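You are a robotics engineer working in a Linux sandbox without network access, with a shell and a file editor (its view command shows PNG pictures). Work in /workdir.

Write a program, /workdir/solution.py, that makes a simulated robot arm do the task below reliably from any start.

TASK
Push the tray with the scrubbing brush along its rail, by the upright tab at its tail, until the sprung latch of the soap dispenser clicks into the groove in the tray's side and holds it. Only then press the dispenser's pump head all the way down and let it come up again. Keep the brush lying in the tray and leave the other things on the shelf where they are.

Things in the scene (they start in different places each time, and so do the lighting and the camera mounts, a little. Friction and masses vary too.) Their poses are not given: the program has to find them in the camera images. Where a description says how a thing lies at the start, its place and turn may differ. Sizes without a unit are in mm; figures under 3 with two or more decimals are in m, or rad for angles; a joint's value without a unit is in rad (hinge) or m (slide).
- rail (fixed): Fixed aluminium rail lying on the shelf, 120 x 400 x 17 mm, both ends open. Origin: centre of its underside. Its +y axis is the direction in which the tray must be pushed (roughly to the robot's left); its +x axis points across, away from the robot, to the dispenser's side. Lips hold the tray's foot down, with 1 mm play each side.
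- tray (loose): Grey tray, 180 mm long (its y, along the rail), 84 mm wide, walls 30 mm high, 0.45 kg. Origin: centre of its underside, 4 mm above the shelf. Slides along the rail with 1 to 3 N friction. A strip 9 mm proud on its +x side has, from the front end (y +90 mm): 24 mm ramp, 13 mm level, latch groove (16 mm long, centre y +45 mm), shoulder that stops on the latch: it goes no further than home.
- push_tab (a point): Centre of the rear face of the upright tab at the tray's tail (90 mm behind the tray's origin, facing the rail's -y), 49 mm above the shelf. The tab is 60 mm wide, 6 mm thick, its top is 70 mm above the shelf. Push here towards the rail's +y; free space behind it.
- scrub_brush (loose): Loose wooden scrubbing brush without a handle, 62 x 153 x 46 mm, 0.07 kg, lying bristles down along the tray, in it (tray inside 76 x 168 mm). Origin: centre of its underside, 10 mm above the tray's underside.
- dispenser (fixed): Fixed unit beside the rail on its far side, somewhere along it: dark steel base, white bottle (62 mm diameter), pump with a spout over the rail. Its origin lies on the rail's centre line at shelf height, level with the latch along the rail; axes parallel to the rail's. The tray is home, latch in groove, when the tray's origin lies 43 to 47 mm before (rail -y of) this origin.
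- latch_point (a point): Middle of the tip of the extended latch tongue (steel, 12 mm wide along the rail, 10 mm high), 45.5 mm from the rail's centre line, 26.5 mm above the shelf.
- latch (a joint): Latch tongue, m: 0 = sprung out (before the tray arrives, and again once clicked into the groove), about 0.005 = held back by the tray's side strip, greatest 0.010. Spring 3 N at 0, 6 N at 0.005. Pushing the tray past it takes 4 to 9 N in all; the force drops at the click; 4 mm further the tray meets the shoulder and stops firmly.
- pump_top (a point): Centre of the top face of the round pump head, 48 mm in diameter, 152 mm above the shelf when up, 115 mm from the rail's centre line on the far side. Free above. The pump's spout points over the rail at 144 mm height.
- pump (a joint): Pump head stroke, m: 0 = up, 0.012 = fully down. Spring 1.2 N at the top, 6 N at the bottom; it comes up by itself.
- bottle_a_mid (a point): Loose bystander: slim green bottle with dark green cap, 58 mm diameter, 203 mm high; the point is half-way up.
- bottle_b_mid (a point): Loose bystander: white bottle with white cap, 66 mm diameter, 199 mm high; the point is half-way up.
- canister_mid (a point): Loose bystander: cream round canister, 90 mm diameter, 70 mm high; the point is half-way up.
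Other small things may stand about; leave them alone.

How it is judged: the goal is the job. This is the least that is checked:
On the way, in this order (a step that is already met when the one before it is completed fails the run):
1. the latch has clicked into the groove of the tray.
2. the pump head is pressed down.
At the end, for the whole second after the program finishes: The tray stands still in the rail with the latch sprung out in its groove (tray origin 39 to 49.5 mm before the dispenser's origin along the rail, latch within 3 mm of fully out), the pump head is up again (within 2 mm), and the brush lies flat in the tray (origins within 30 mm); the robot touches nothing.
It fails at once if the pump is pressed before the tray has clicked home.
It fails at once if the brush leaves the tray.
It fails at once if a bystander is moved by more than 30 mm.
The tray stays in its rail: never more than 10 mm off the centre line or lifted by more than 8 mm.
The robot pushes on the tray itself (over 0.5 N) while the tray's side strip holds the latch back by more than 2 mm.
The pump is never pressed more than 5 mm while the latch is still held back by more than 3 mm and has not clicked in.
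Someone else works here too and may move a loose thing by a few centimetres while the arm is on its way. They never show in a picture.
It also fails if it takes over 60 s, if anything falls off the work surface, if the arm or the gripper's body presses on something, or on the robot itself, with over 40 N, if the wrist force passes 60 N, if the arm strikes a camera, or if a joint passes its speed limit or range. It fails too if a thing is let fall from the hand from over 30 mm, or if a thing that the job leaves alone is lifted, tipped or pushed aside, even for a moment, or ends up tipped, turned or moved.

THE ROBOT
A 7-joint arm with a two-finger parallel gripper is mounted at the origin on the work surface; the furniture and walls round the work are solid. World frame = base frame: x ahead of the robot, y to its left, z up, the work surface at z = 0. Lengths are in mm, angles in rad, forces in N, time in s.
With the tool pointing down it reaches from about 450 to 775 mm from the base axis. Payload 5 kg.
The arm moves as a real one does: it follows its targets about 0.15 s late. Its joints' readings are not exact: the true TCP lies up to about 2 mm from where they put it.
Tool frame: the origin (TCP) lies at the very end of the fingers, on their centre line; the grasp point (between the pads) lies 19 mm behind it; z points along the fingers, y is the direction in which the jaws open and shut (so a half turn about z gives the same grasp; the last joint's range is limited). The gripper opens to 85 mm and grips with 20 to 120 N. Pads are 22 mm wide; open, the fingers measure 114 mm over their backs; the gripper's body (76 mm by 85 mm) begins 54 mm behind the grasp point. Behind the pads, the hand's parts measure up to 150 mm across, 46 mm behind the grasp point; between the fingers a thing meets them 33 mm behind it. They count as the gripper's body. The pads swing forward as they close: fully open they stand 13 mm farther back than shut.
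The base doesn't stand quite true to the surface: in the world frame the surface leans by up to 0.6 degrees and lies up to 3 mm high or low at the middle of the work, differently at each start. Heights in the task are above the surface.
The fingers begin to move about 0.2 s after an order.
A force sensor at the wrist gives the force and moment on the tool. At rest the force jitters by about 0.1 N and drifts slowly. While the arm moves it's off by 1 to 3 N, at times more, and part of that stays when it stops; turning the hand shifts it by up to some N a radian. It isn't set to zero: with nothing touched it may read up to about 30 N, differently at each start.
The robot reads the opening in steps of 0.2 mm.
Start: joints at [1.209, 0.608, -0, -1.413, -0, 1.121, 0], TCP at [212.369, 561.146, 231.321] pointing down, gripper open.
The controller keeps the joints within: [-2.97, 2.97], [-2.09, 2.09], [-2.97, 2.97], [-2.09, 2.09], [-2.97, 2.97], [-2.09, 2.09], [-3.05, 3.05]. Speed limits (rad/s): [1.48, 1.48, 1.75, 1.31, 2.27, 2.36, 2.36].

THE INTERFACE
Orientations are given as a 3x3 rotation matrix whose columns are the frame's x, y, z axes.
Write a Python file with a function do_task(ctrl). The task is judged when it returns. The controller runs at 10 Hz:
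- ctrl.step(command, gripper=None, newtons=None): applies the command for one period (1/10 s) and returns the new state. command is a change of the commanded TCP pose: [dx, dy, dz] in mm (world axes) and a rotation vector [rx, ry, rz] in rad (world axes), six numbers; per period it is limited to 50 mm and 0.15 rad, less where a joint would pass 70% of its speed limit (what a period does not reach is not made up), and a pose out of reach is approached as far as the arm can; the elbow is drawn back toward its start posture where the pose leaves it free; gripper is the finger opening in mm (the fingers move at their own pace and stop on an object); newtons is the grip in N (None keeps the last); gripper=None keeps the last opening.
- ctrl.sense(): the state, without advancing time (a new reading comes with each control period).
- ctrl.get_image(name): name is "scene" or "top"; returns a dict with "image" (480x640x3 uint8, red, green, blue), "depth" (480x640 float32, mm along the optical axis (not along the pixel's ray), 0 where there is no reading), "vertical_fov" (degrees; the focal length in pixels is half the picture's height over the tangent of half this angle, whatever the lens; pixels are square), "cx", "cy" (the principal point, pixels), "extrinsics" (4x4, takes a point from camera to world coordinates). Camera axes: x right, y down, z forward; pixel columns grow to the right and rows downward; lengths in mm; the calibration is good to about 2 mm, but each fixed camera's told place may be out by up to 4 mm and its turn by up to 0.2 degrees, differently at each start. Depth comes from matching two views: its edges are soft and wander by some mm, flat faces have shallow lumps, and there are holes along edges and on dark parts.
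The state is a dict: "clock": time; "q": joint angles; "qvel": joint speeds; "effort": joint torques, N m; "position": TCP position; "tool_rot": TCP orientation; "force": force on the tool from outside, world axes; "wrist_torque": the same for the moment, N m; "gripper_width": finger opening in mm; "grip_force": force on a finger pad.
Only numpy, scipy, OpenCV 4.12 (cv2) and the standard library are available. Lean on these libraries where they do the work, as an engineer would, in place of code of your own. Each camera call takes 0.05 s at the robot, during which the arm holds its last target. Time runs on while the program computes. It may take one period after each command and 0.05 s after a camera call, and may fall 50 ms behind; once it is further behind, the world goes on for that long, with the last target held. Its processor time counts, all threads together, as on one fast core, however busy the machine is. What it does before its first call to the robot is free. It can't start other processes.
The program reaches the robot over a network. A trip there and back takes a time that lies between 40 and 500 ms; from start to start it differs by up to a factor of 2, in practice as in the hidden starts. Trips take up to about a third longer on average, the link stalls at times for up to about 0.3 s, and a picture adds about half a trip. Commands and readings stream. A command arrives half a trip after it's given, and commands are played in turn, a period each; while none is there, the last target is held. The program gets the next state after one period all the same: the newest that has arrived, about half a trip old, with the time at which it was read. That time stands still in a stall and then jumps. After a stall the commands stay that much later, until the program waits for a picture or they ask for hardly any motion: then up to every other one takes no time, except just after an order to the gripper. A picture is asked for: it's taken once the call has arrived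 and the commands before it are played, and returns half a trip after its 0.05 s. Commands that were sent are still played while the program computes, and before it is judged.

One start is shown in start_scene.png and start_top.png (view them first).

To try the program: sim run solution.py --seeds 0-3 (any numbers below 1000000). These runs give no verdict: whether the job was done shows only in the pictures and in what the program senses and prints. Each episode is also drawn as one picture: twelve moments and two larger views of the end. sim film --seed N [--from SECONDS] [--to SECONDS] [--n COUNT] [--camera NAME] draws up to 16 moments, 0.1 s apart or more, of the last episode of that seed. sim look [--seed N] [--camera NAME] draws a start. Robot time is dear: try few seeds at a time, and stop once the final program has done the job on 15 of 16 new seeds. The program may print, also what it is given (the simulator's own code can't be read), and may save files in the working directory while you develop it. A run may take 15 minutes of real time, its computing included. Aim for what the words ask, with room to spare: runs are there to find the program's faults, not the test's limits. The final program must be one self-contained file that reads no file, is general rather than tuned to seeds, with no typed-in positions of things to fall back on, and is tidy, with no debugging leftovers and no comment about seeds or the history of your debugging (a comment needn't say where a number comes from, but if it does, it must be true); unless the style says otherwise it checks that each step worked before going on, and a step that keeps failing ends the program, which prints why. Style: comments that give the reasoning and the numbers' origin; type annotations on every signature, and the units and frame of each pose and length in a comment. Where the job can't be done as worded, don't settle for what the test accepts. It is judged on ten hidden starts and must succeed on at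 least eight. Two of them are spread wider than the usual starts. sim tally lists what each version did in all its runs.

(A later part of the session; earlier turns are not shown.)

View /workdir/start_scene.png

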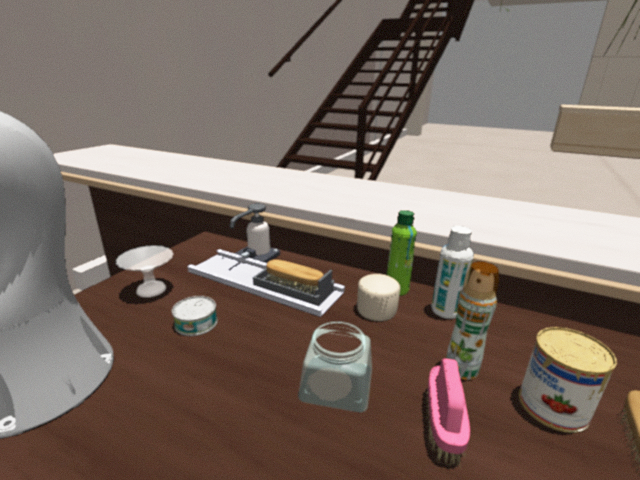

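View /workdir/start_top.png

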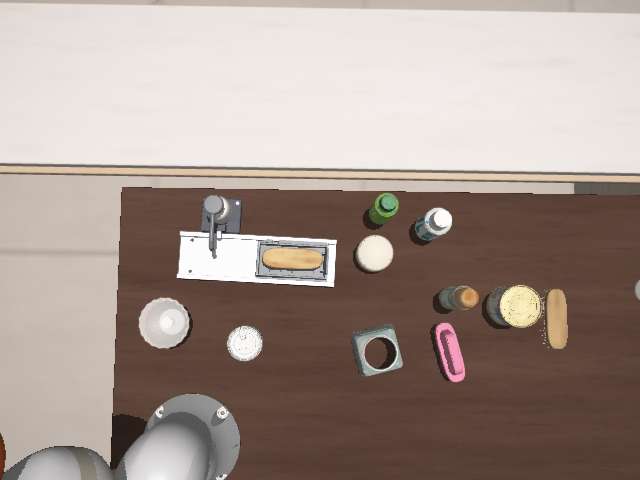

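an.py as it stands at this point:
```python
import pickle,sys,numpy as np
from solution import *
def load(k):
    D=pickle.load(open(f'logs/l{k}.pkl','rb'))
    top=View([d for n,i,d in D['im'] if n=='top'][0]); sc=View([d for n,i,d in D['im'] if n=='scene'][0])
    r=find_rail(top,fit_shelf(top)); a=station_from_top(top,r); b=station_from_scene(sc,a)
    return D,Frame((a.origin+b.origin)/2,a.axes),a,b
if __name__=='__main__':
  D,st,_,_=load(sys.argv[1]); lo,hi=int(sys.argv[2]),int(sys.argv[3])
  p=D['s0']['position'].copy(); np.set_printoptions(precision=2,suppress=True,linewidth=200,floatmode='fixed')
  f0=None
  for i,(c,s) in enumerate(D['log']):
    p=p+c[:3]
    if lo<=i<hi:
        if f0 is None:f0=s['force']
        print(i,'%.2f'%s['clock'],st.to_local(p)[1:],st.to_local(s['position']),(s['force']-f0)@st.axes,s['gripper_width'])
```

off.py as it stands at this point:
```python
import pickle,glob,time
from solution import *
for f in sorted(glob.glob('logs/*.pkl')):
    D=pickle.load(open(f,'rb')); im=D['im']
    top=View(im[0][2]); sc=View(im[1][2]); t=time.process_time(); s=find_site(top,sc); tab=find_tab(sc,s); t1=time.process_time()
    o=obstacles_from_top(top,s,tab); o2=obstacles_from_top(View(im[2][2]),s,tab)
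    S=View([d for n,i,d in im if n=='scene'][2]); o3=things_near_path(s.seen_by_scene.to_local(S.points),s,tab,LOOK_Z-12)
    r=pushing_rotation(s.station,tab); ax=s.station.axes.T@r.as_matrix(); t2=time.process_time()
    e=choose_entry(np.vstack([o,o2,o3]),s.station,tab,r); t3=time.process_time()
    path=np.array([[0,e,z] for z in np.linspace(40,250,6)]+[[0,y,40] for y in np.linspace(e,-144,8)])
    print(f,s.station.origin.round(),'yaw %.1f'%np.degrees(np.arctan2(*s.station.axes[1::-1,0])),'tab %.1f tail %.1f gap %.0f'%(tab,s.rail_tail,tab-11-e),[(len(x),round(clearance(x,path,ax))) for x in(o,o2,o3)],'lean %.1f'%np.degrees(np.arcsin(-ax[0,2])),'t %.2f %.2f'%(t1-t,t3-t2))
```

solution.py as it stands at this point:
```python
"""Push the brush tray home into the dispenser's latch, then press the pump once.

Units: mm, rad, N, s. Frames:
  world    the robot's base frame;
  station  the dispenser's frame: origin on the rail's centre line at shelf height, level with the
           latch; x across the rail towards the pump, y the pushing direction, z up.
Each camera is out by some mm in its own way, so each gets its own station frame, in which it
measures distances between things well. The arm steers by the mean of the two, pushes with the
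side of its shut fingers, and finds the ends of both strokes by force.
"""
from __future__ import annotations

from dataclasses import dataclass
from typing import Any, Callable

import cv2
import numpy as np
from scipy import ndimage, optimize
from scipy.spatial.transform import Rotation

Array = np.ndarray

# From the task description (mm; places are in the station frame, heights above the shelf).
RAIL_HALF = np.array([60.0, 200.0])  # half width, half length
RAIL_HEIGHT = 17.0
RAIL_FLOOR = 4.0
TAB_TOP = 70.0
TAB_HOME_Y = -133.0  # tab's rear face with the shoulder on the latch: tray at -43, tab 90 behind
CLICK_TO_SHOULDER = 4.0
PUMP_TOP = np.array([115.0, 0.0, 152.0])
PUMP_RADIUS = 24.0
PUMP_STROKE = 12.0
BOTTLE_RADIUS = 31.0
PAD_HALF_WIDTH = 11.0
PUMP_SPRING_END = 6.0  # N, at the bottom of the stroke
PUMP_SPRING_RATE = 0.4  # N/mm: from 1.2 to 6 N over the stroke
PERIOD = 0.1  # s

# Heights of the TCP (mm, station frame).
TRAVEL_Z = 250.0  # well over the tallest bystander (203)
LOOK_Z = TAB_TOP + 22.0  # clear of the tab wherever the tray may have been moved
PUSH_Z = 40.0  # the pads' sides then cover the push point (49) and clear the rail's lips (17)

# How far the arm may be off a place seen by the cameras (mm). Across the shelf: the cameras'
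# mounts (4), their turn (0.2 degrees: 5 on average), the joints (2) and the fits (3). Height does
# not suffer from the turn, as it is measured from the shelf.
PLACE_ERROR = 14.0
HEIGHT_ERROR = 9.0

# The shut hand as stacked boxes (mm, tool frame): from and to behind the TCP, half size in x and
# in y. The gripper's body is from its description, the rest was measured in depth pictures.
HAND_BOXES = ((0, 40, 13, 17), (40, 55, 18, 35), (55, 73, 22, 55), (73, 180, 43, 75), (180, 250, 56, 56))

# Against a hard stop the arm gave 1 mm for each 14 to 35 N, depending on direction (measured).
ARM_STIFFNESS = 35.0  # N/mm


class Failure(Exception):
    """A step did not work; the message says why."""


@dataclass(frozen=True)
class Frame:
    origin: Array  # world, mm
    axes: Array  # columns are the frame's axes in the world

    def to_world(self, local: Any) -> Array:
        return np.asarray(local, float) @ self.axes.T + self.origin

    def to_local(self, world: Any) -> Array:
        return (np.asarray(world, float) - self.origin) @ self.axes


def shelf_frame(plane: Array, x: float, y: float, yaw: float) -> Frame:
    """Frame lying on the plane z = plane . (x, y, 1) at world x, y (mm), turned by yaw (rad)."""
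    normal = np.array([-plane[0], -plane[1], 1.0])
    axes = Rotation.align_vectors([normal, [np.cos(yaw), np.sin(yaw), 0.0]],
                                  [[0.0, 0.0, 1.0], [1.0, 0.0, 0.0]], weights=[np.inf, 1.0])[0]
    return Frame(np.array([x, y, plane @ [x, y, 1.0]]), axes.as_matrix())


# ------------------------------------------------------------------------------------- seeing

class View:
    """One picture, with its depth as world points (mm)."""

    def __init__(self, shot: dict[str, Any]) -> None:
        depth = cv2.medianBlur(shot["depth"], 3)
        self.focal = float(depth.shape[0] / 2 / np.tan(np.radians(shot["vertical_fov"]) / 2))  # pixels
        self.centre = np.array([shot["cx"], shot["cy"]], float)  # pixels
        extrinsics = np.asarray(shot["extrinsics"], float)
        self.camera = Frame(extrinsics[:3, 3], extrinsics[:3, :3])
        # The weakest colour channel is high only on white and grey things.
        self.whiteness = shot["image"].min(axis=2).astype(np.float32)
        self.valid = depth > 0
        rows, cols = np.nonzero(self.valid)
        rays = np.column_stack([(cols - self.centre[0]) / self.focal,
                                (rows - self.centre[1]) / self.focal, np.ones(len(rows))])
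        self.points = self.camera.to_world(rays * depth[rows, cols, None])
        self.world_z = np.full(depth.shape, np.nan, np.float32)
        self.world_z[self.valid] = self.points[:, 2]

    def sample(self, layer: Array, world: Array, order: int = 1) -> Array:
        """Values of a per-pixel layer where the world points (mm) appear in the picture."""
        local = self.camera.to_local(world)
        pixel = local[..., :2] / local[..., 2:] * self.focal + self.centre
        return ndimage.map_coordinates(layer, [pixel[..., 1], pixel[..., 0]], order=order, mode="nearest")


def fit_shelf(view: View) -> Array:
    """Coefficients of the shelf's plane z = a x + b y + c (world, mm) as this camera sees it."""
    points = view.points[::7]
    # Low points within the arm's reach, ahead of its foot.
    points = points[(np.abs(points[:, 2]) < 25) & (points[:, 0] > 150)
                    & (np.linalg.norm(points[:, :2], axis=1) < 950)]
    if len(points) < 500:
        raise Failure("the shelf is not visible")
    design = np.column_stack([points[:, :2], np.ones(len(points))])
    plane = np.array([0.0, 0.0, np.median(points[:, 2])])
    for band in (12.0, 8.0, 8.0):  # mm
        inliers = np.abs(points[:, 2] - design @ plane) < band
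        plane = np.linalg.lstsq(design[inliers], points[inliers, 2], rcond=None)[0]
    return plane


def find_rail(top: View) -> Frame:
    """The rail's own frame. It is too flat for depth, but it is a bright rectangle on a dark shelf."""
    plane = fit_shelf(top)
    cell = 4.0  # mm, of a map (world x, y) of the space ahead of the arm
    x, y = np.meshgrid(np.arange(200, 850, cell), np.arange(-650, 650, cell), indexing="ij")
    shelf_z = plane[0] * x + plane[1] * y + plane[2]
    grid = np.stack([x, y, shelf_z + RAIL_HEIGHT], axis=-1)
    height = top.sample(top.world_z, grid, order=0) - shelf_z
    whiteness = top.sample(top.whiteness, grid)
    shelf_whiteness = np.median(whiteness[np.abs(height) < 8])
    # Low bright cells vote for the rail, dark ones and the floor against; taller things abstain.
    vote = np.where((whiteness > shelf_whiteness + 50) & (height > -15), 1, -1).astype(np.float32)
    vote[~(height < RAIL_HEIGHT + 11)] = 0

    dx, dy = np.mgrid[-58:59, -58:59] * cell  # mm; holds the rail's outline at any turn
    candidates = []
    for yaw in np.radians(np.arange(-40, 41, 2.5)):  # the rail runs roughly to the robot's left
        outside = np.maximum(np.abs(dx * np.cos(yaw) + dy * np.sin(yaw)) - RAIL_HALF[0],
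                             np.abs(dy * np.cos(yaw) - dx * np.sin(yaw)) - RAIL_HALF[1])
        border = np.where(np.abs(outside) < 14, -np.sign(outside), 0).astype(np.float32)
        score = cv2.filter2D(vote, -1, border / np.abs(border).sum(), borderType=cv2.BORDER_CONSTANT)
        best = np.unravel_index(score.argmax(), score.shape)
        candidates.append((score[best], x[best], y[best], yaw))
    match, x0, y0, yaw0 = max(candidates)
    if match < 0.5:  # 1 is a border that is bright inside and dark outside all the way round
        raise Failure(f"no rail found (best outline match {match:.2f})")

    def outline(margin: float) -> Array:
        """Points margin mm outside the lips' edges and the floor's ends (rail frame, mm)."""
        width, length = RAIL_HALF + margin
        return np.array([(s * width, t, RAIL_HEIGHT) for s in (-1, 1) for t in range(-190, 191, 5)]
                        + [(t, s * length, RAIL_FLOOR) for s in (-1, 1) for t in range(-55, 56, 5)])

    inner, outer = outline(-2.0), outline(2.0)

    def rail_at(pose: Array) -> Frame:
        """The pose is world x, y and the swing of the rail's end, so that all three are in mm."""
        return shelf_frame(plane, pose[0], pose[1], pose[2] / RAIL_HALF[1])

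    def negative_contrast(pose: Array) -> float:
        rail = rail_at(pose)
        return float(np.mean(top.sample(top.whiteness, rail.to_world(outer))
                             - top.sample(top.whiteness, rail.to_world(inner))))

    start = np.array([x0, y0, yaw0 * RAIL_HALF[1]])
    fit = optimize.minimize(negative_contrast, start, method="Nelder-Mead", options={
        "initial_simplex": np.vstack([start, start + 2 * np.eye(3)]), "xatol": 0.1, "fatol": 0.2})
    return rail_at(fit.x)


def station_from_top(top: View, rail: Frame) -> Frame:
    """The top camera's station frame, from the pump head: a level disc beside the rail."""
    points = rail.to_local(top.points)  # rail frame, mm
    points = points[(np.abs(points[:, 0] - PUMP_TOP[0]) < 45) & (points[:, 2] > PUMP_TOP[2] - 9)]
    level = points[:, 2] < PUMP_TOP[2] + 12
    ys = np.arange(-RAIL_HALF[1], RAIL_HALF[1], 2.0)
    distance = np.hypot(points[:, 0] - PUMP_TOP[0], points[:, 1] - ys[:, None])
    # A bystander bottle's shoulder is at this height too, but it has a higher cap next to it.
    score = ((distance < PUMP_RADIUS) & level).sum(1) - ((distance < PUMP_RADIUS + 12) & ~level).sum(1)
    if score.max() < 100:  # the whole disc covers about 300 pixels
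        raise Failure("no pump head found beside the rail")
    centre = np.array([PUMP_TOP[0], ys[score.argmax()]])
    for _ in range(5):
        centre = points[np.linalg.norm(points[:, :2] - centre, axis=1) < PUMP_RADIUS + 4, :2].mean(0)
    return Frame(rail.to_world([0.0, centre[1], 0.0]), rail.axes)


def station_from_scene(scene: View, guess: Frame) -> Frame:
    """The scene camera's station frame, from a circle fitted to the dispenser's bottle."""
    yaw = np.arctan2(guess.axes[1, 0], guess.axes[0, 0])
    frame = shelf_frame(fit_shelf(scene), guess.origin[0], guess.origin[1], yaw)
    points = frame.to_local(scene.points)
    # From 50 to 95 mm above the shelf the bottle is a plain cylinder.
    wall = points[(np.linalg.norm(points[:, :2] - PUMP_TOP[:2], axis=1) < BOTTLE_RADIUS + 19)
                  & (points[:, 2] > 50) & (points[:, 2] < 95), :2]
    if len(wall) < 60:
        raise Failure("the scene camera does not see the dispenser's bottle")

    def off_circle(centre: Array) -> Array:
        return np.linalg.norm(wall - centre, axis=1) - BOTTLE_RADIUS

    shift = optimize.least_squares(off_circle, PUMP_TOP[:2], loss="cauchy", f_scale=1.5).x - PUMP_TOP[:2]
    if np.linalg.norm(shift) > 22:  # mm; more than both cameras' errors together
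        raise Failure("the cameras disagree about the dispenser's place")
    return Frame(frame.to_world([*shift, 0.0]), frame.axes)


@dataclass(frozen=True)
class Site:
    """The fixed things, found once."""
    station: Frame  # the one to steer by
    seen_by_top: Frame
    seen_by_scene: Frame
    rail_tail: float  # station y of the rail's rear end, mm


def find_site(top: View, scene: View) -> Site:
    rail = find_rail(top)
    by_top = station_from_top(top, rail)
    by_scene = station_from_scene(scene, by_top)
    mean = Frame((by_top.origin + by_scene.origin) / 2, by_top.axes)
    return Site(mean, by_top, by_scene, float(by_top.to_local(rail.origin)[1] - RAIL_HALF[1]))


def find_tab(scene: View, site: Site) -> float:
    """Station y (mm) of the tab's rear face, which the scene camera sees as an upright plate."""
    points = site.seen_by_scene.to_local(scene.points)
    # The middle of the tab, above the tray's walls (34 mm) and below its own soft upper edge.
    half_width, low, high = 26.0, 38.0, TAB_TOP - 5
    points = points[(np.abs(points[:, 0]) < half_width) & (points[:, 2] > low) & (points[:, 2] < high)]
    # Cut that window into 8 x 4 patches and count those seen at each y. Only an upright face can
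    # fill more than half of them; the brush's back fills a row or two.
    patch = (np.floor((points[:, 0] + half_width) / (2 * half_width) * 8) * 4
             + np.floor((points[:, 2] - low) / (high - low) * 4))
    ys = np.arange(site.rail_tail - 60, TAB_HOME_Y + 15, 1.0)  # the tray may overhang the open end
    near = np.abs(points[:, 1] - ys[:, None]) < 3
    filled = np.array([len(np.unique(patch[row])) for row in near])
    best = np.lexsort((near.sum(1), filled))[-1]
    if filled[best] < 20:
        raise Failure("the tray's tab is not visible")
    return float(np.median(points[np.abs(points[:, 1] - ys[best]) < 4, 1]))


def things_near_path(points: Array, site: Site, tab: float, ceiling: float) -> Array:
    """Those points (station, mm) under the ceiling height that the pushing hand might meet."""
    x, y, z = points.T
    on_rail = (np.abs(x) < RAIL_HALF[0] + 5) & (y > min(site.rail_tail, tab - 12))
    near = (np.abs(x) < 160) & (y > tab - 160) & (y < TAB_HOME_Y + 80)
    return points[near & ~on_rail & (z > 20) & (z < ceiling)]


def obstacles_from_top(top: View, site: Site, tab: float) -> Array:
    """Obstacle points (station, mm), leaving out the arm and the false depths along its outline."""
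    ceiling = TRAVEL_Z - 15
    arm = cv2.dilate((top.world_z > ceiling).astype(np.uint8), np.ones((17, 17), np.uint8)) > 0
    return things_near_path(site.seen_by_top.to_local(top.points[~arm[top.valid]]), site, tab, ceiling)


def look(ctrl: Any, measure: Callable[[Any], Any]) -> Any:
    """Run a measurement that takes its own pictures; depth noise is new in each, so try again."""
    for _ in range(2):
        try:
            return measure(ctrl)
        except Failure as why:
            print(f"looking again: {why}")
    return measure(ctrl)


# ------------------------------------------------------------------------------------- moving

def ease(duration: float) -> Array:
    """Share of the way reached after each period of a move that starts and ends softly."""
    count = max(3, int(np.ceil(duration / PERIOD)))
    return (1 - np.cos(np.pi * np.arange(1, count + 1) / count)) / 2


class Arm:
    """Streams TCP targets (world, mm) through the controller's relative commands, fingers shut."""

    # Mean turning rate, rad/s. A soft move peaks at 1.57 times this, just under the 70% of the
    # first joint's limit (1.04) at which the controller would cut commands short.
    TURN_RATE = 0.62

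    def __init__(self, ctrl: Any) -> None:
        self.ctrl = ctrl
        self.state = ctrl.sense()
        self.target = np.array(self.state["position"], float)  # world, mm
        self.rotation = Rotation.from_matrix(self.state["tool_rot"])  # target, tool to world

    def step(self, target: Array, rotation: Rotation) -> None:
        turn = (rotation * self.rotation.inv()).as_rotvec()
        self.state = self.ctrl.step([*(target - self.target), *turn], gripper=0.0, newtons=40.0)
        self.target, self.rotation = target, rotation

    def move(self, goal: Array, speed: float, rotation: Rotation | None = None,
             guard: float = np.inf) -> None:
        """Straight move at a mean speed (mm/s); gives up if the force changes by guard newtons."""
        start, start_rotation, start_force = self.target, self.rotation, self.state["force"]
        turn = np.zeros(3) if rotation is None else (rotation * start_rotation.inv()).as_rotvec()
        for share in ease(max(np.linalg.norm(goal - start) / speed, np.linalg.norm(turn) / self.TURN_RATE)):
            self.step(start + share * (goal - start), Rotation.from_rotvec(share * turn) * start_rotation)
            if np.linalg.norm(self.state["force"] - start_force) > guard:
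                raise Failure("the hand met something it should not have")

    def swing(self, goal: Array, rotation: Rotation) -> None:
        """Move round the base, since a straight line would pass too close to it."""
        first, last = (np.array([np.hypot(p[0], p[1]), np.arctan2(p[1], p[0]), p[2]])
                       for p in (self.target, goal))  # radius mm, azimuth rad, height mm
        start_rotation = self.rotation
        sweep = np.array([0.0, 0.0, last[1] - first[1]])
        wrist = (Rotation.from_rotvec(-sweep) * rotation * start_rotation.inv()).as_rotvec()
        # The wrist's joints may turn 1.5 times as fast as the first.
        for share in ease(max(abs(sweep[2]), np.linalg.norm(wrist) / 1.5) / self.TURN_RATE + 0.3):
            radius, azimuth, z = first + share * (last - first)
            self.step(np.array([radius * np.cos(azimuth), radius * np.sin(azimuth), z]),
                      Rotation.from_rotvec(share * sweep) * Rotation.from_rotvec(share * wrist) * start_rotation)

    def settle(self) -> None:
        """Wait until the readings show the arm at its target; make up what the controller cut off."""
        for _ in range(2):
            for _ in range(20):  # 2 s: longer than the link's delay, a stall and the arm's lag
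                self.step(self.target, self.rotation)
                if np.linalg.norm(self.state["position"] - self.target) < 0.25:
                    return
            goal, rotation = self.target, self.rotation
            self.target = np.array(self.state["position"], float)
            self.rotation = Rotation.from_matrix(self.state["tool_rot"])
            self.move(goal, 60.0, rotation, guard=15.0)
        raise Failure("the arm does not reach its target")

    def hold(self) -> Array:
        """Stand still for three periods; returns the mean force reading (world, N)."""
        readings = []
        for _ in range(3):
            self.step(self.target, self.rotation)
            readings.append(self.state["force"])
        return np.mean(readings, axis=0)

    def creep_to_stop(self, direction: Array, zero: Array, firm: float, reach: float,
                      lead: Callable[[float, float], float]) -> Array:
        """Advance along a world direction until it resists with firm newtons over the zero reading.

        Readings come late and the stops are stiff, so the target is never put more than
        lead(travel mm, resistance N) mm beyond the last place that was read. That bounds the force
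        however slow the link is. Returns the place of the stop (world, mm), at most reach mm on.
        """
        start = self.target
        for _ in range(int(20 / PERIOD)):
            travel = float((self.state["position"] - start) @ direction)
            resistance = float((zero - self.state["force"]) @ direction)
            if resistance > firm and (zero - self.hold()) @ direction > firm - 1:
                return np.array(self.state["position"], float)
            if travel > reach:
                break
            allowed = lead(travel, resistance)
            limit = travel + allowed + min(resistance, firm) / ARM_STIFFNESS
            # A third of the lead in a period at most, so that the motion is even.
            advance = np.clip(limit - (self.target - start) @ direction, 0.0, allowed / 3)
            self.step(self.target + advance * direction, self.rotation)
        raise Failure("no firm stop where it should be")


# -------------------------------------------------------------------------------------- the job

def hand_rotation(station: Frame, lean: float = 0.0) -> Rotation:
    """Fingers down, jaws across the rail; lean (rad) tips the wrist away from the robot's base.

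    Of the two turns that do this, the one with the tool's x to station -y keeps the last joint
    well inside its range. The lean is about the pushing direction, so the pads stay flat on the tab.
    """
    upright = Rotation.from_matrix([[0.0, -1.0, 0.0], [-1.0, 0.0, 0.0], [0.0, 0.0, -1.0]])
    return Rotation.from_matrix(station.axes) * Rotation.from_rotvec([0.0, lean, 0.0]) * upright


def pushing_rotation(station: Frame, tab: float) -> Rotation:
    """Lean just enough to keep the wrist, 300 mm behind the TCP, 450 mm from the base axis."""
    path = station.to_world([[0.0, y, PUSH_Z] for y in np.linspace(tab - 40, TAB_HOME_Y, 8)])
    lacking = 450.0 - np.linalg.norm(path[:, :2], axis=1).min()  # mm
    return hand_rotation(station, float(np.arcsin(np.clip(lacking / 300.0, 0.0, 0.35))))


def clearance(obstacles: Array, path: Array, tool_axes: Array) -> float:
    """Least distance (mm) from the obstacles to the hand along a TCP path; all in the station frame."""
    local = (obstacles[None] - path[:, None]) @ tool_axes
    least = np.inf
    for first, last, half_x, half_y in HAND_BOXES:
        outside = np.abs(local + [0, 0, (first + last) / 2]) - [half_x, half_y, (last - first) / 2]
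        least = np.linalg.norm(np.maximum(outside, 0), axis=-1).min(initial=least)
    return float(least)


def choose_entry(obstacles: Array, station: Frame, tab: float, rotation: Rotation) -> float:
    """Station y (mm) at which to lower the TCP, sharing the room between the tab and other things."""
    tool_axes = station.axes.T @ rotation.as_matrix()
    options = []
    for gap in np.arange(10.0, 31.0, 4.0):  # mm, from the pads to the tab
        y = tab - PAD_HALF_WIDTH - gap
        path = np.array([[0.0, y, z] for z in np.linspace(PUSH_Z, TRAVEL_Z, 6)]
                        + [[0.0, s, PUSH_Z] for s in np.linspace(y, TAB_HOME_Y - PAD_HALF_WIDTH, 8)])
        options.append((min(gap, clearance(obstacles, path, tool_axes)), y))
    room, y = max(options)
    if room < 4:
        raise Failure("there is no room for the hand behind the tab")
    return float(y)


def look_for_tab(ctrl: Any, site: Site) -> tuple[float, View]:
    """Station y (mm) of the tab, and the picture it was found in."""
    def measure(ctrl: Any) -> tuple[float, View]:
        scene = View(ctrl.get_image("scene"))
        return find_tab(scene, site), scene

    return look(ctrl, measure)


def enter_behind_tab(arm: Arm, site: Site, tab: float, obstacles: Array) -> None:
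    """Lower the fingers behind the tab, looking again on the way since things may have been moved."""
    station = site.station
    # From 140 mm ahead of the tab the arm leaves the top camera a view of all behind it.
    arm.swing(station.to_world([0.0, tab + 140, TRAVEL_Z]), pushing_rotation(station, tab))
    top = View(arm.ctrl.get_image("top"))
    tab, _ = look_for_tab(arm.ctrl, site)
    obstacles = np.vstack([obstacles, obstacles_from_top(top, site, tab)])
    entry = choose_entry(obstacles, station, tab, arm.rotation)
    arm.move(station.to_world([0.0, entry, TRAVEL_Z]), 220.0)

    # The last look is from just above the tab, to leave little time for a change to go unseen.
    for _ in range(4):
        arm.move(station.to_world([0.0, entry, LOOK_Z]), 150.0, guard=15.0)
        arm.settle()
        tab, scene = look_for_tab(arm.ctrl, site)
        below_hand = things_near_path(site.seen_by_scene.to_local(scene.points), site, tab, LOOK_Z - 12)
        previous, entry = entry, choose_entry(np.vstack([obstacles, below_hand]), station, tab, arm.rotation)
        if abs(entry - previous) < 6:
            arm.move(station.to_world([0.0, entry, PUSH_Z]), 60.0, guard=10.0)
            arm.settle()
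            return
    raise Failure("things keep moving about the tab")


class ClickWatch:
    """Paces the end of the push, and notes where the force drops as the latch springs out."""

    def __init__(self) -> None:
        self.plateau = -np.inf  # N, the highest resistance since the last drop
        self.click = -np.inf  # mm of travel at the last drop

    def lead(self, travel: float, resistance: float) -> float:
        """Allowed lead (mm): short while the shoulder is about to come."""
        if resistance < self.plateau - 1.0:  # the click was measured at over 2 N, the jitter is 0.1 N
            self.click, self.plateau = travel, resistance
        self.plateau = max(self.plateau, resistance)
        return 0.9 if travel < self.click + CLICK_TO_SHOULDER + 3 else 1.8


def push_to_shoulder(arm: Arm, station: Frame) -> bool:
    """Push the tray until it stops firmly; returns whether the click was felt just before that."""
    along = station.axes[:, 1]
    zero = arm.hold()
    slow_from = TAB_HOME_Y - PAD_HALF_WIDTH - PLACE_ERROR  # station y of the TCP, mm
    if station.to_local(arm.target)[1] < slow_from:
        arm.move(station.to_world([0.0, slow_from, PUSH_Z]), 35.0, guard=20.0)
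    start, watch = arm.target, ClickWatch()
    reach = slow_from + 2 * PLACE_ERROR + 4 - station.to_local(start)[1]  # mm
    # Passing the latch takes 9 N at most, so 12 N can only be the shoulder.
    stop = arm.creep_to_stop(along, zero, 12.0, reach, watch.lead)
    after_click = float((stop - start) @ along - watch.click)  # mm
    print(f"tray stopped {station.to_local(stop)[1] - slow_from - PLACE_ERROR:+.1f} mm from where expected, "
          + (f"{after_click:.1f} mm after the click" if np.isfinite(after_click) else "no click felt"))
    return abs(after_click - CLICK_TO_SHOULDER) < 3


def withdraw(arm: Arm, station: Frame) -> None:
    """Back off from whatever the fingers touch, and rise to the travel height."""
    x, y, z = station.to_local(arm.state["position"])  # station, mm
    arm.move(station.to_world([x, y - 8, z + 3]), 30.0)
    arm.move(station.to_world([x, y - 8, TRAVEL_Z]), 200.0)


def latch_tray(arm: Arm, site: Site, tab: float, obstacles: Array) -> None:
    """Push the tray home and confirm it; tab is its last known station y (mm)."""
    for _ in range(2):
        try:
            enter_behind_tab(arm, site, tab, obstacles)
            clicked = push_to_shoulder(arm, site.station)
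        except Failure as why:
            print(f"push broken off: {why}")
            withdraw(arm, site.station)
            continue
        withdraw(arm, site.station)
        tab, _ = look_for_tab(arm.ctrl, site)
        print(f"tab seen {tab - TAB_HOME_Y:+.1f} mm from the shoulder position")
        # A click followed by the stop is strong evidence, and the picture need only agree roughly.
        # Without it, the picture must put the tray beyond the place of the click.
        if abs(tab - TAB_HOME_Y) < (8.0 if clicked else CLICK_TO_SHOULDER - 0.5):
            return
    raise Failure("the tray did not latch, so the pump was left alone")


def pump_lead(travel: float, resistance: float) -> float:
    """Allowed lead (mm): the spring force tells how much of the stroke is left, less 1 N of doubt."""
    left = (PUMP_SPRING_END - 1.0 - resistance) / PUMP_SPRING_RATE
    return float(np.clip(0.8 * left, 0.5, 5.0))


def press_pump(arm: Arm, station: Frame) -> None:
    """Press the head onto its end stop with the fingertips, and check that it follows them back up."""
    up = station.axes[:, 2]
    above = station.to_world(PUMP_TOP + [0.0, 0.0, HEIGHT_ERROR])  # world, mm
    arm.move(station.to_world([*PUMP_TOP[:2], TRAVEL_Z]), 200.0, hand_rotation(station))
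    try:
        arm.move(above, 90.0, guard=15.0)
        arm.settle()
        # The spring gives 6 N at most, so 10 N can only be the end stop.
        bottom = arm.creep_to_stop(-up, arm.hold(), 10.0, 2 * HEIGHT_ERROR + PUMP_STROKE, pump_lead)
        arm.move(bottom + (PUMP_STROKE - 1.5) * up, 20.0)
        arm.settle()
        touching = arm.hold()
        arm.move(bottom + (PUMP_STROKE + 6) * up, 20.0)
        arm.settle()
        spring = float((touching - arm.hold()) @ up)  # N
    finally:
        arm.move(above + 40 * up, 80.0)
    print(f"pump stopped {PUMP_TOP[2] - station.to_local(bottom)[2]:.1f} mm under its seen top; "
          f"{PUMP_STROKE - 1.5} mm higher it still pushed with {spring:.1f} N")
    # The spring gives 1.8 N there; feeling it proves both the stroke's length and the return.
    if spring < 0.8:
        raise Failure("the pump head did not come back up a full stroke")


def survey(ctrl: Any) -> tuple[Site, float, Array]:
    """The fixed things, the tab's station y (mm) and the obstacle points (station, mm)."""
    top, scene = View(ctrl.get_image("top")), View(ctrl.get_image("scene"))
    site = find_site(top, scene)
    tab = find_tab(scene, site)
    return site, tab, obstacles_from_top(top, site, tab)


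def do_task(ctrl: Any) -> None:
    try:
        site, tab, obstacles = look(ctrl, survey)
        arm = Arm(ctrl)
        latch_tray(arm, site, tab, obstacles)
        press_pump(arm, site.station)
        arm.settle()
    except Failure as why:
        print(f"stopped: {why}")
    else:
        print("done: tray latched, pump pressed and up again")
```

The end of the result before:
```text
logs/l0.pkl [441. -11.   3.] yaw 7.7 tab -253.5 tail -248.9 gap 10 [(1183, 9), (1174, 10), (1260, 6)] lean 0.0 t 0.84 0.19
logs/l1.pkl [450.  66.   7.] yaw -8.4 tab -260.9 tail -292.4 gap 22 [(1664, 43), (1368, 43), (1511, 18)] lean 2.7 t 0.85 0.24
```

```bash
cd /workdir; cat > v6.py <<'E'
import pickle,sys
from solution import *
rows=[]
for k in sys.argv[1:]:
    D=pickle.load(open(f'logs/l{k}.pkl','rb')); im=D['im']
    top=View(im[0][2]); sc=View(im[1][2]); s=find_site(top,sc); tab=find_tab(sc,s)
    o=obstacles_from_top(top,s,tab)
    S=View([d for n,i,d in im if n=='scene'][2]); o3=things_near_path(s.seen_by_scene.to_local(S.points),s,tab,LOOK_Z-12)
    ims=[]
    for pts in (o,o3):
        yy,xx=np.meshgrid(tab+np.arange(140,-160,-.4),np.arange(160,-80,-.4))
        g=s.seen_by_top.to_world(np.stack([xx,yy,0*xx+66],-1)); a=np.stack([top.sample(im[0][2]['image'][...,c],g) for c in(2,1,0)],-1).astype(np.uint8).copy()
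        px=lambda x,y:(int((tab+140-y)/.4),int((160-x)/.4))
        for p in pts: cv2.circle(a,px(*p[:2]),1,(0,0,255) if p[2]>40 else (255,0,0),-1)
        cv2.line(a,px(-30,tab),px(30,tab),(0,255,0)); cv2.rectangle(a,px(-14,tab-10),px(14,tab-32),(0,255,255))
        ims.append(a)
    rows.append(np.hstack(ims))
cv2.imwrite('o.png',np.vstack(rows))
E
python3 v6.py 0 1
```

View /workdir/o.png

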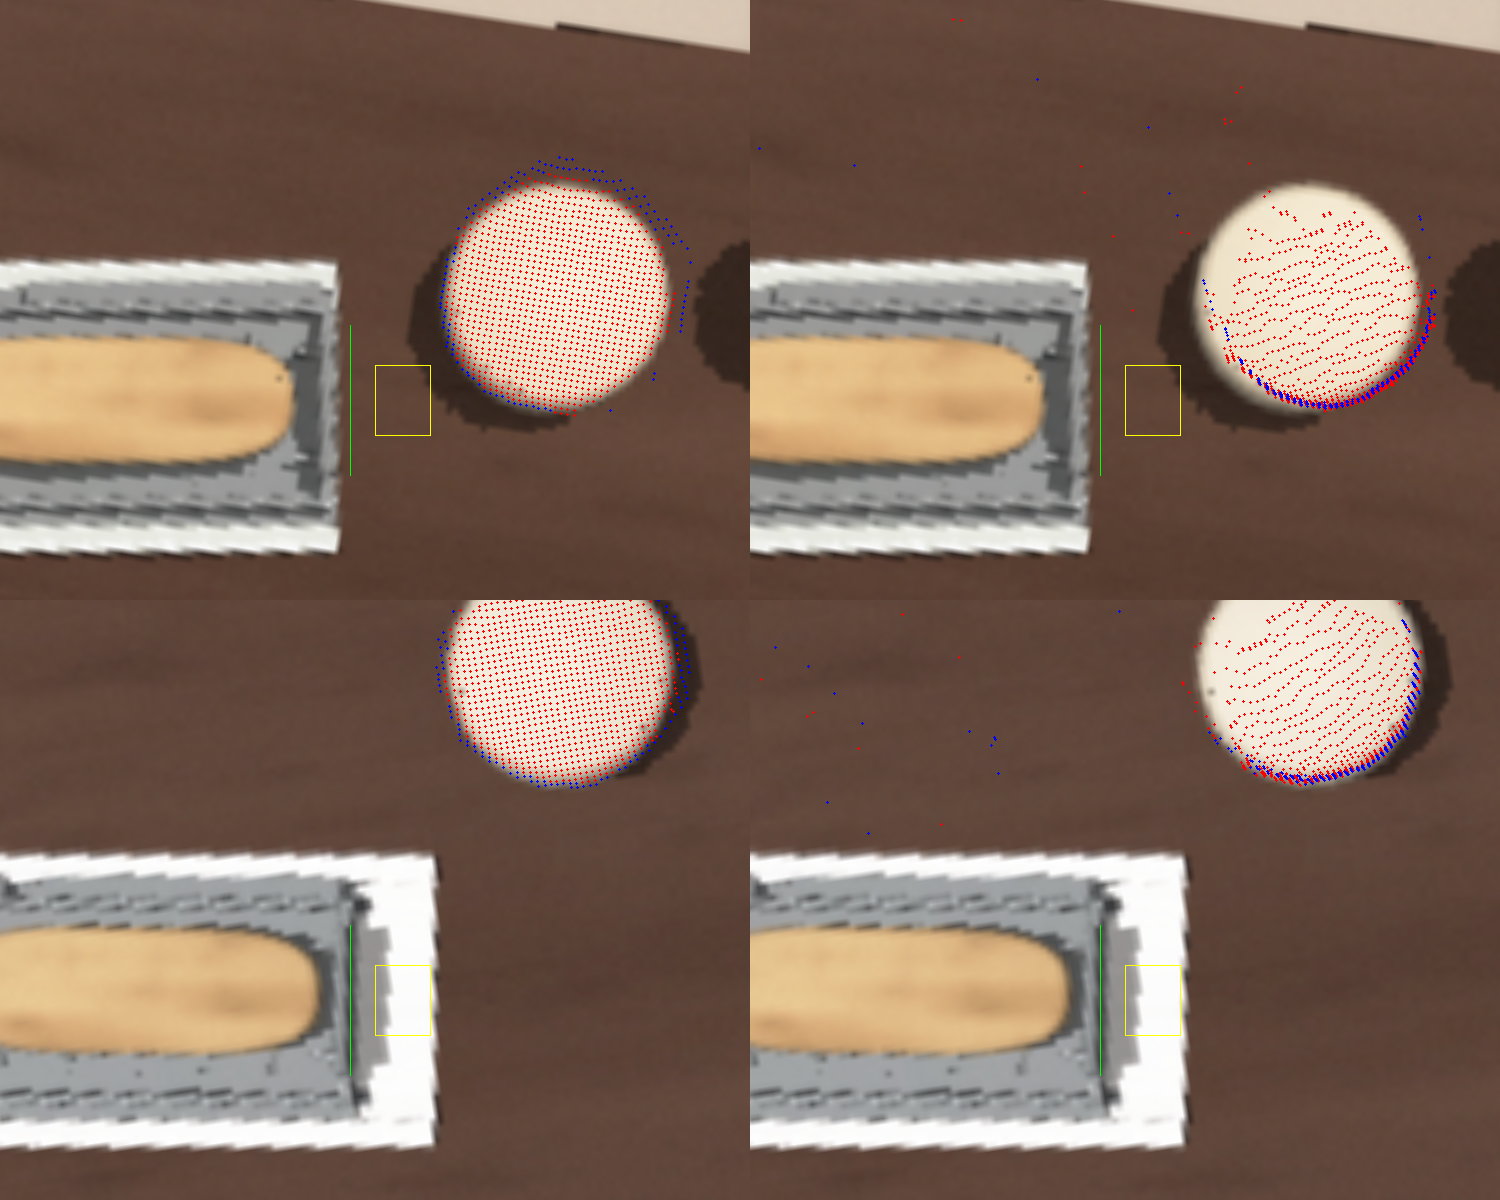

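```bash
cd /workdir; python3 an.py 0 76 100 | cut -c1-90
python3 - <<'E'
s=open('solution.py').read()
def rep(a,b):
    global s
    assert s.count(a)==1,a
    s=s.replace(a,b)
rep("from scipy.spatial.transform","from scipy.spatial import cKDTree\nfrom scipy.spatial.transform")
rep('''    return points[near & ~on_rail & (z > 20) & (z < ceiling)]
''','''    points = points[near & ~on_rail & (z > 20) & (z < ceiling)]
    # Real surfaces give a point every 2 to 3 mm; the false ones that trail off edges are sparse.
    points = points[cKDTree(points[:, :2]).query_ball_point(points[:, :2], 6.0, return_length=True) > 5]
    # The hand comes from above, so the highest point in each 4 mm square stands for the rest.
    points = points[np.argsort(-points[:, 2])]
    return points[np.unique(points[:, :2] // 4, axis=0, return_index=True)[1]]
''')
a=s.index("def choose_entry"); b=s.index("def look_for_tab")
s=s[:a]+'''def choose_entry(obstacles: Array, station: Frame, tab: float, rotation: Rotation) -> Array:
    """Station x, y (mm) at which to lower the TCP, sharing the room between the tab and other things."""
    tool_axes = station.axes.T @ rotation.as_matrix()
    options = []
    for x in (0.0, -6.0, 6.0, -12.0, 12.0):  # the shut fingers stay on the 60 mm wide tab
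        for gap in (8.0, 11.0, 14.0, 18.0, 24.0):  # mm, from the pads to the tab
            y = tab - PAD_HALF_WIDTH - gap
            path = np.array([[x, y, z] for z in np.linspace(PUSH_Z, TRAVEL_Z, 5)]
                            + [[x, s, PUSH_Z] for s in np.linspace(y, TAB_HOME_Y - PAD_HALF_WIDTH, 7)[1:]])
            room = min(gap, clearance(obstacles, path, tool_axes))
            options.append((room - 0.2 * abs(x), room, x, y))  # go off centre only if it pays
    _, room, x, y = max(options)
    if room < 3:
        raise Failure("there is no room for the hand behind the tab")
    return np.array([x, y])


'''+s[b:]
rep("arm.move(station.to_world([0.0, entry, TRAVEL_Z]), 220.0)","arm.move(station.to_world([*entry, TRAVEL_Z]), 220.0)")
rep('''    # The last look is from just above the tab, to leave little time for a change to go unseen.
    for _ in range(4):
        arm.move(station.to_world([0.0, entry, LOOK_Z]), 150.0, guard=15.0)
        arm.settle()
''','''    arm.move(station.to_world([*entry, LOOK_Z]), 150.0, guard=15.0)

    # The last look is from just above the tab, to leave little time for a change to go unseen.
    for _ in range(4):
''')
rep('''        if abs(entry - previous) < 6:
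            arm.move(station.to_world([0.0, entry, PUSH_Z]), 60.0, guard=10.0)
''','''        arm.move(station.to_world([*entry, LOOK_Z]), 60.0, guard=15.0)
        if np.linalg.norm(entry - previous) < 10:
            arm.move(station.to_world([*entry, PUSH_Z]), 60.0, guard=10.0)
''')
rep("TRAVEL_Z]), 220.0)\n\n","TRAVEL_Z]), 220.0)\n")
rep('''    if station.to_local(arm.target)[1] < slow_from:
        arm.move(station.to_world([0.0, slow_from, PUSH_Z]), 35.0, guard=20.0)
''','''    x, y, _ = station.to_local(arm.target)
    if y < slow_from:
        arm.move(station.to_world([x, slow_from, PUSH_Z]), 35.0, guard=20.0)
''')
rep('''def withdraw(arm: Arm, station: Frame) -> None:
    """Back off from whatever the fingers touch, and rise to the travel height."""
    x, y, z = station.to_local(arm.state["position"])  # station, mm
    arm.move(station.to_world([x, y - 8, z + 3]), 30.0)
    arm.move(station.to_world([x, y - 8, TRAVEL_Z]), 200.0)
''','''def withdraw(arm: Arm, station: Frame, back: float) -> None:
    """Go back mm along the rail from whatever the fingers touch, and rise to the travel height."""
    x, y, z = station.to_local(arm.state["position"])  # station, mm
    arm.move(station.to_world([x, y - back, z + 2]), 30.0)
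    arm.move(station.to_world([x, y - back, TRAVEL_Z]), 200.0)
''')
rep('''            withdraw(arm, site.station)
            continue
        withdraw(arm, site.station)
''','''            withdraw(arm, site.station, 2.0)  # something may stand close behind
            continue
        withdraw(arm, site.station, 10.0)
''')
open('solution.py','w').write(s)
s=open('off.py').read()
s=s.replace("[[0,e,z]","[[*e,z]").replace("[[0,y,40] for y in np.linspace(e,","[[e[0],y,40] for y in np.linspace(e[1],").replace("gap %.0f'%(tab,s.rail_tail,tab-11-e)","gap %.0f x %.0f'%(tab,s.rail_tail,tab-11-e[1],e[0])")
open('off.py','w').write(s)
E
OMP_NUM_THREADS=1 python3 off.py; python3 -c "
from solution import *
s=Site(*[Frame(np.zeros(3),np.eye(3))]*3,-250.)
o=things_near_path(np.zeros((5,3)),s,-240,200); print(o.shape, choose_entry(o,s.station,-240,hand_rotation(s.station)))"
```

```text
logs/l0.pkl [441. -11.   3.] yaw 7.7 tab -253.5 tail -248.9 gap 11 x -6 [(488, 11), (468, 11), (303, 13)] lean 0.0 t 0.88 0.18
logs/l1.pkl [450.  66.   7.] yaw -8.4 tab -260.9 tail -292.4 gap 24 x 0 [(648, 43), (546, 43), (423, 43)] lean 2.7 t 1.14 0.27
(0, 3) [   0. -275.]
Traceback (most recent call last):
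  File "/workdir/an.py", line 9, in <module>
    D,st,_,_=load(sys.argv[1]); lo,hi=int(sys.argv[2]),int(sys.argv[3])
             ~~~~^^^^^^^^^^^^^
  File "/workdir/an.py", line 6, in load
    r=find_rail(top,fit_shelf(top)); a=station_from_top(top,r); b=station_from_scene(sc,a)
TypeError: find_rail() takes 1 positional argument but 2 were given
```

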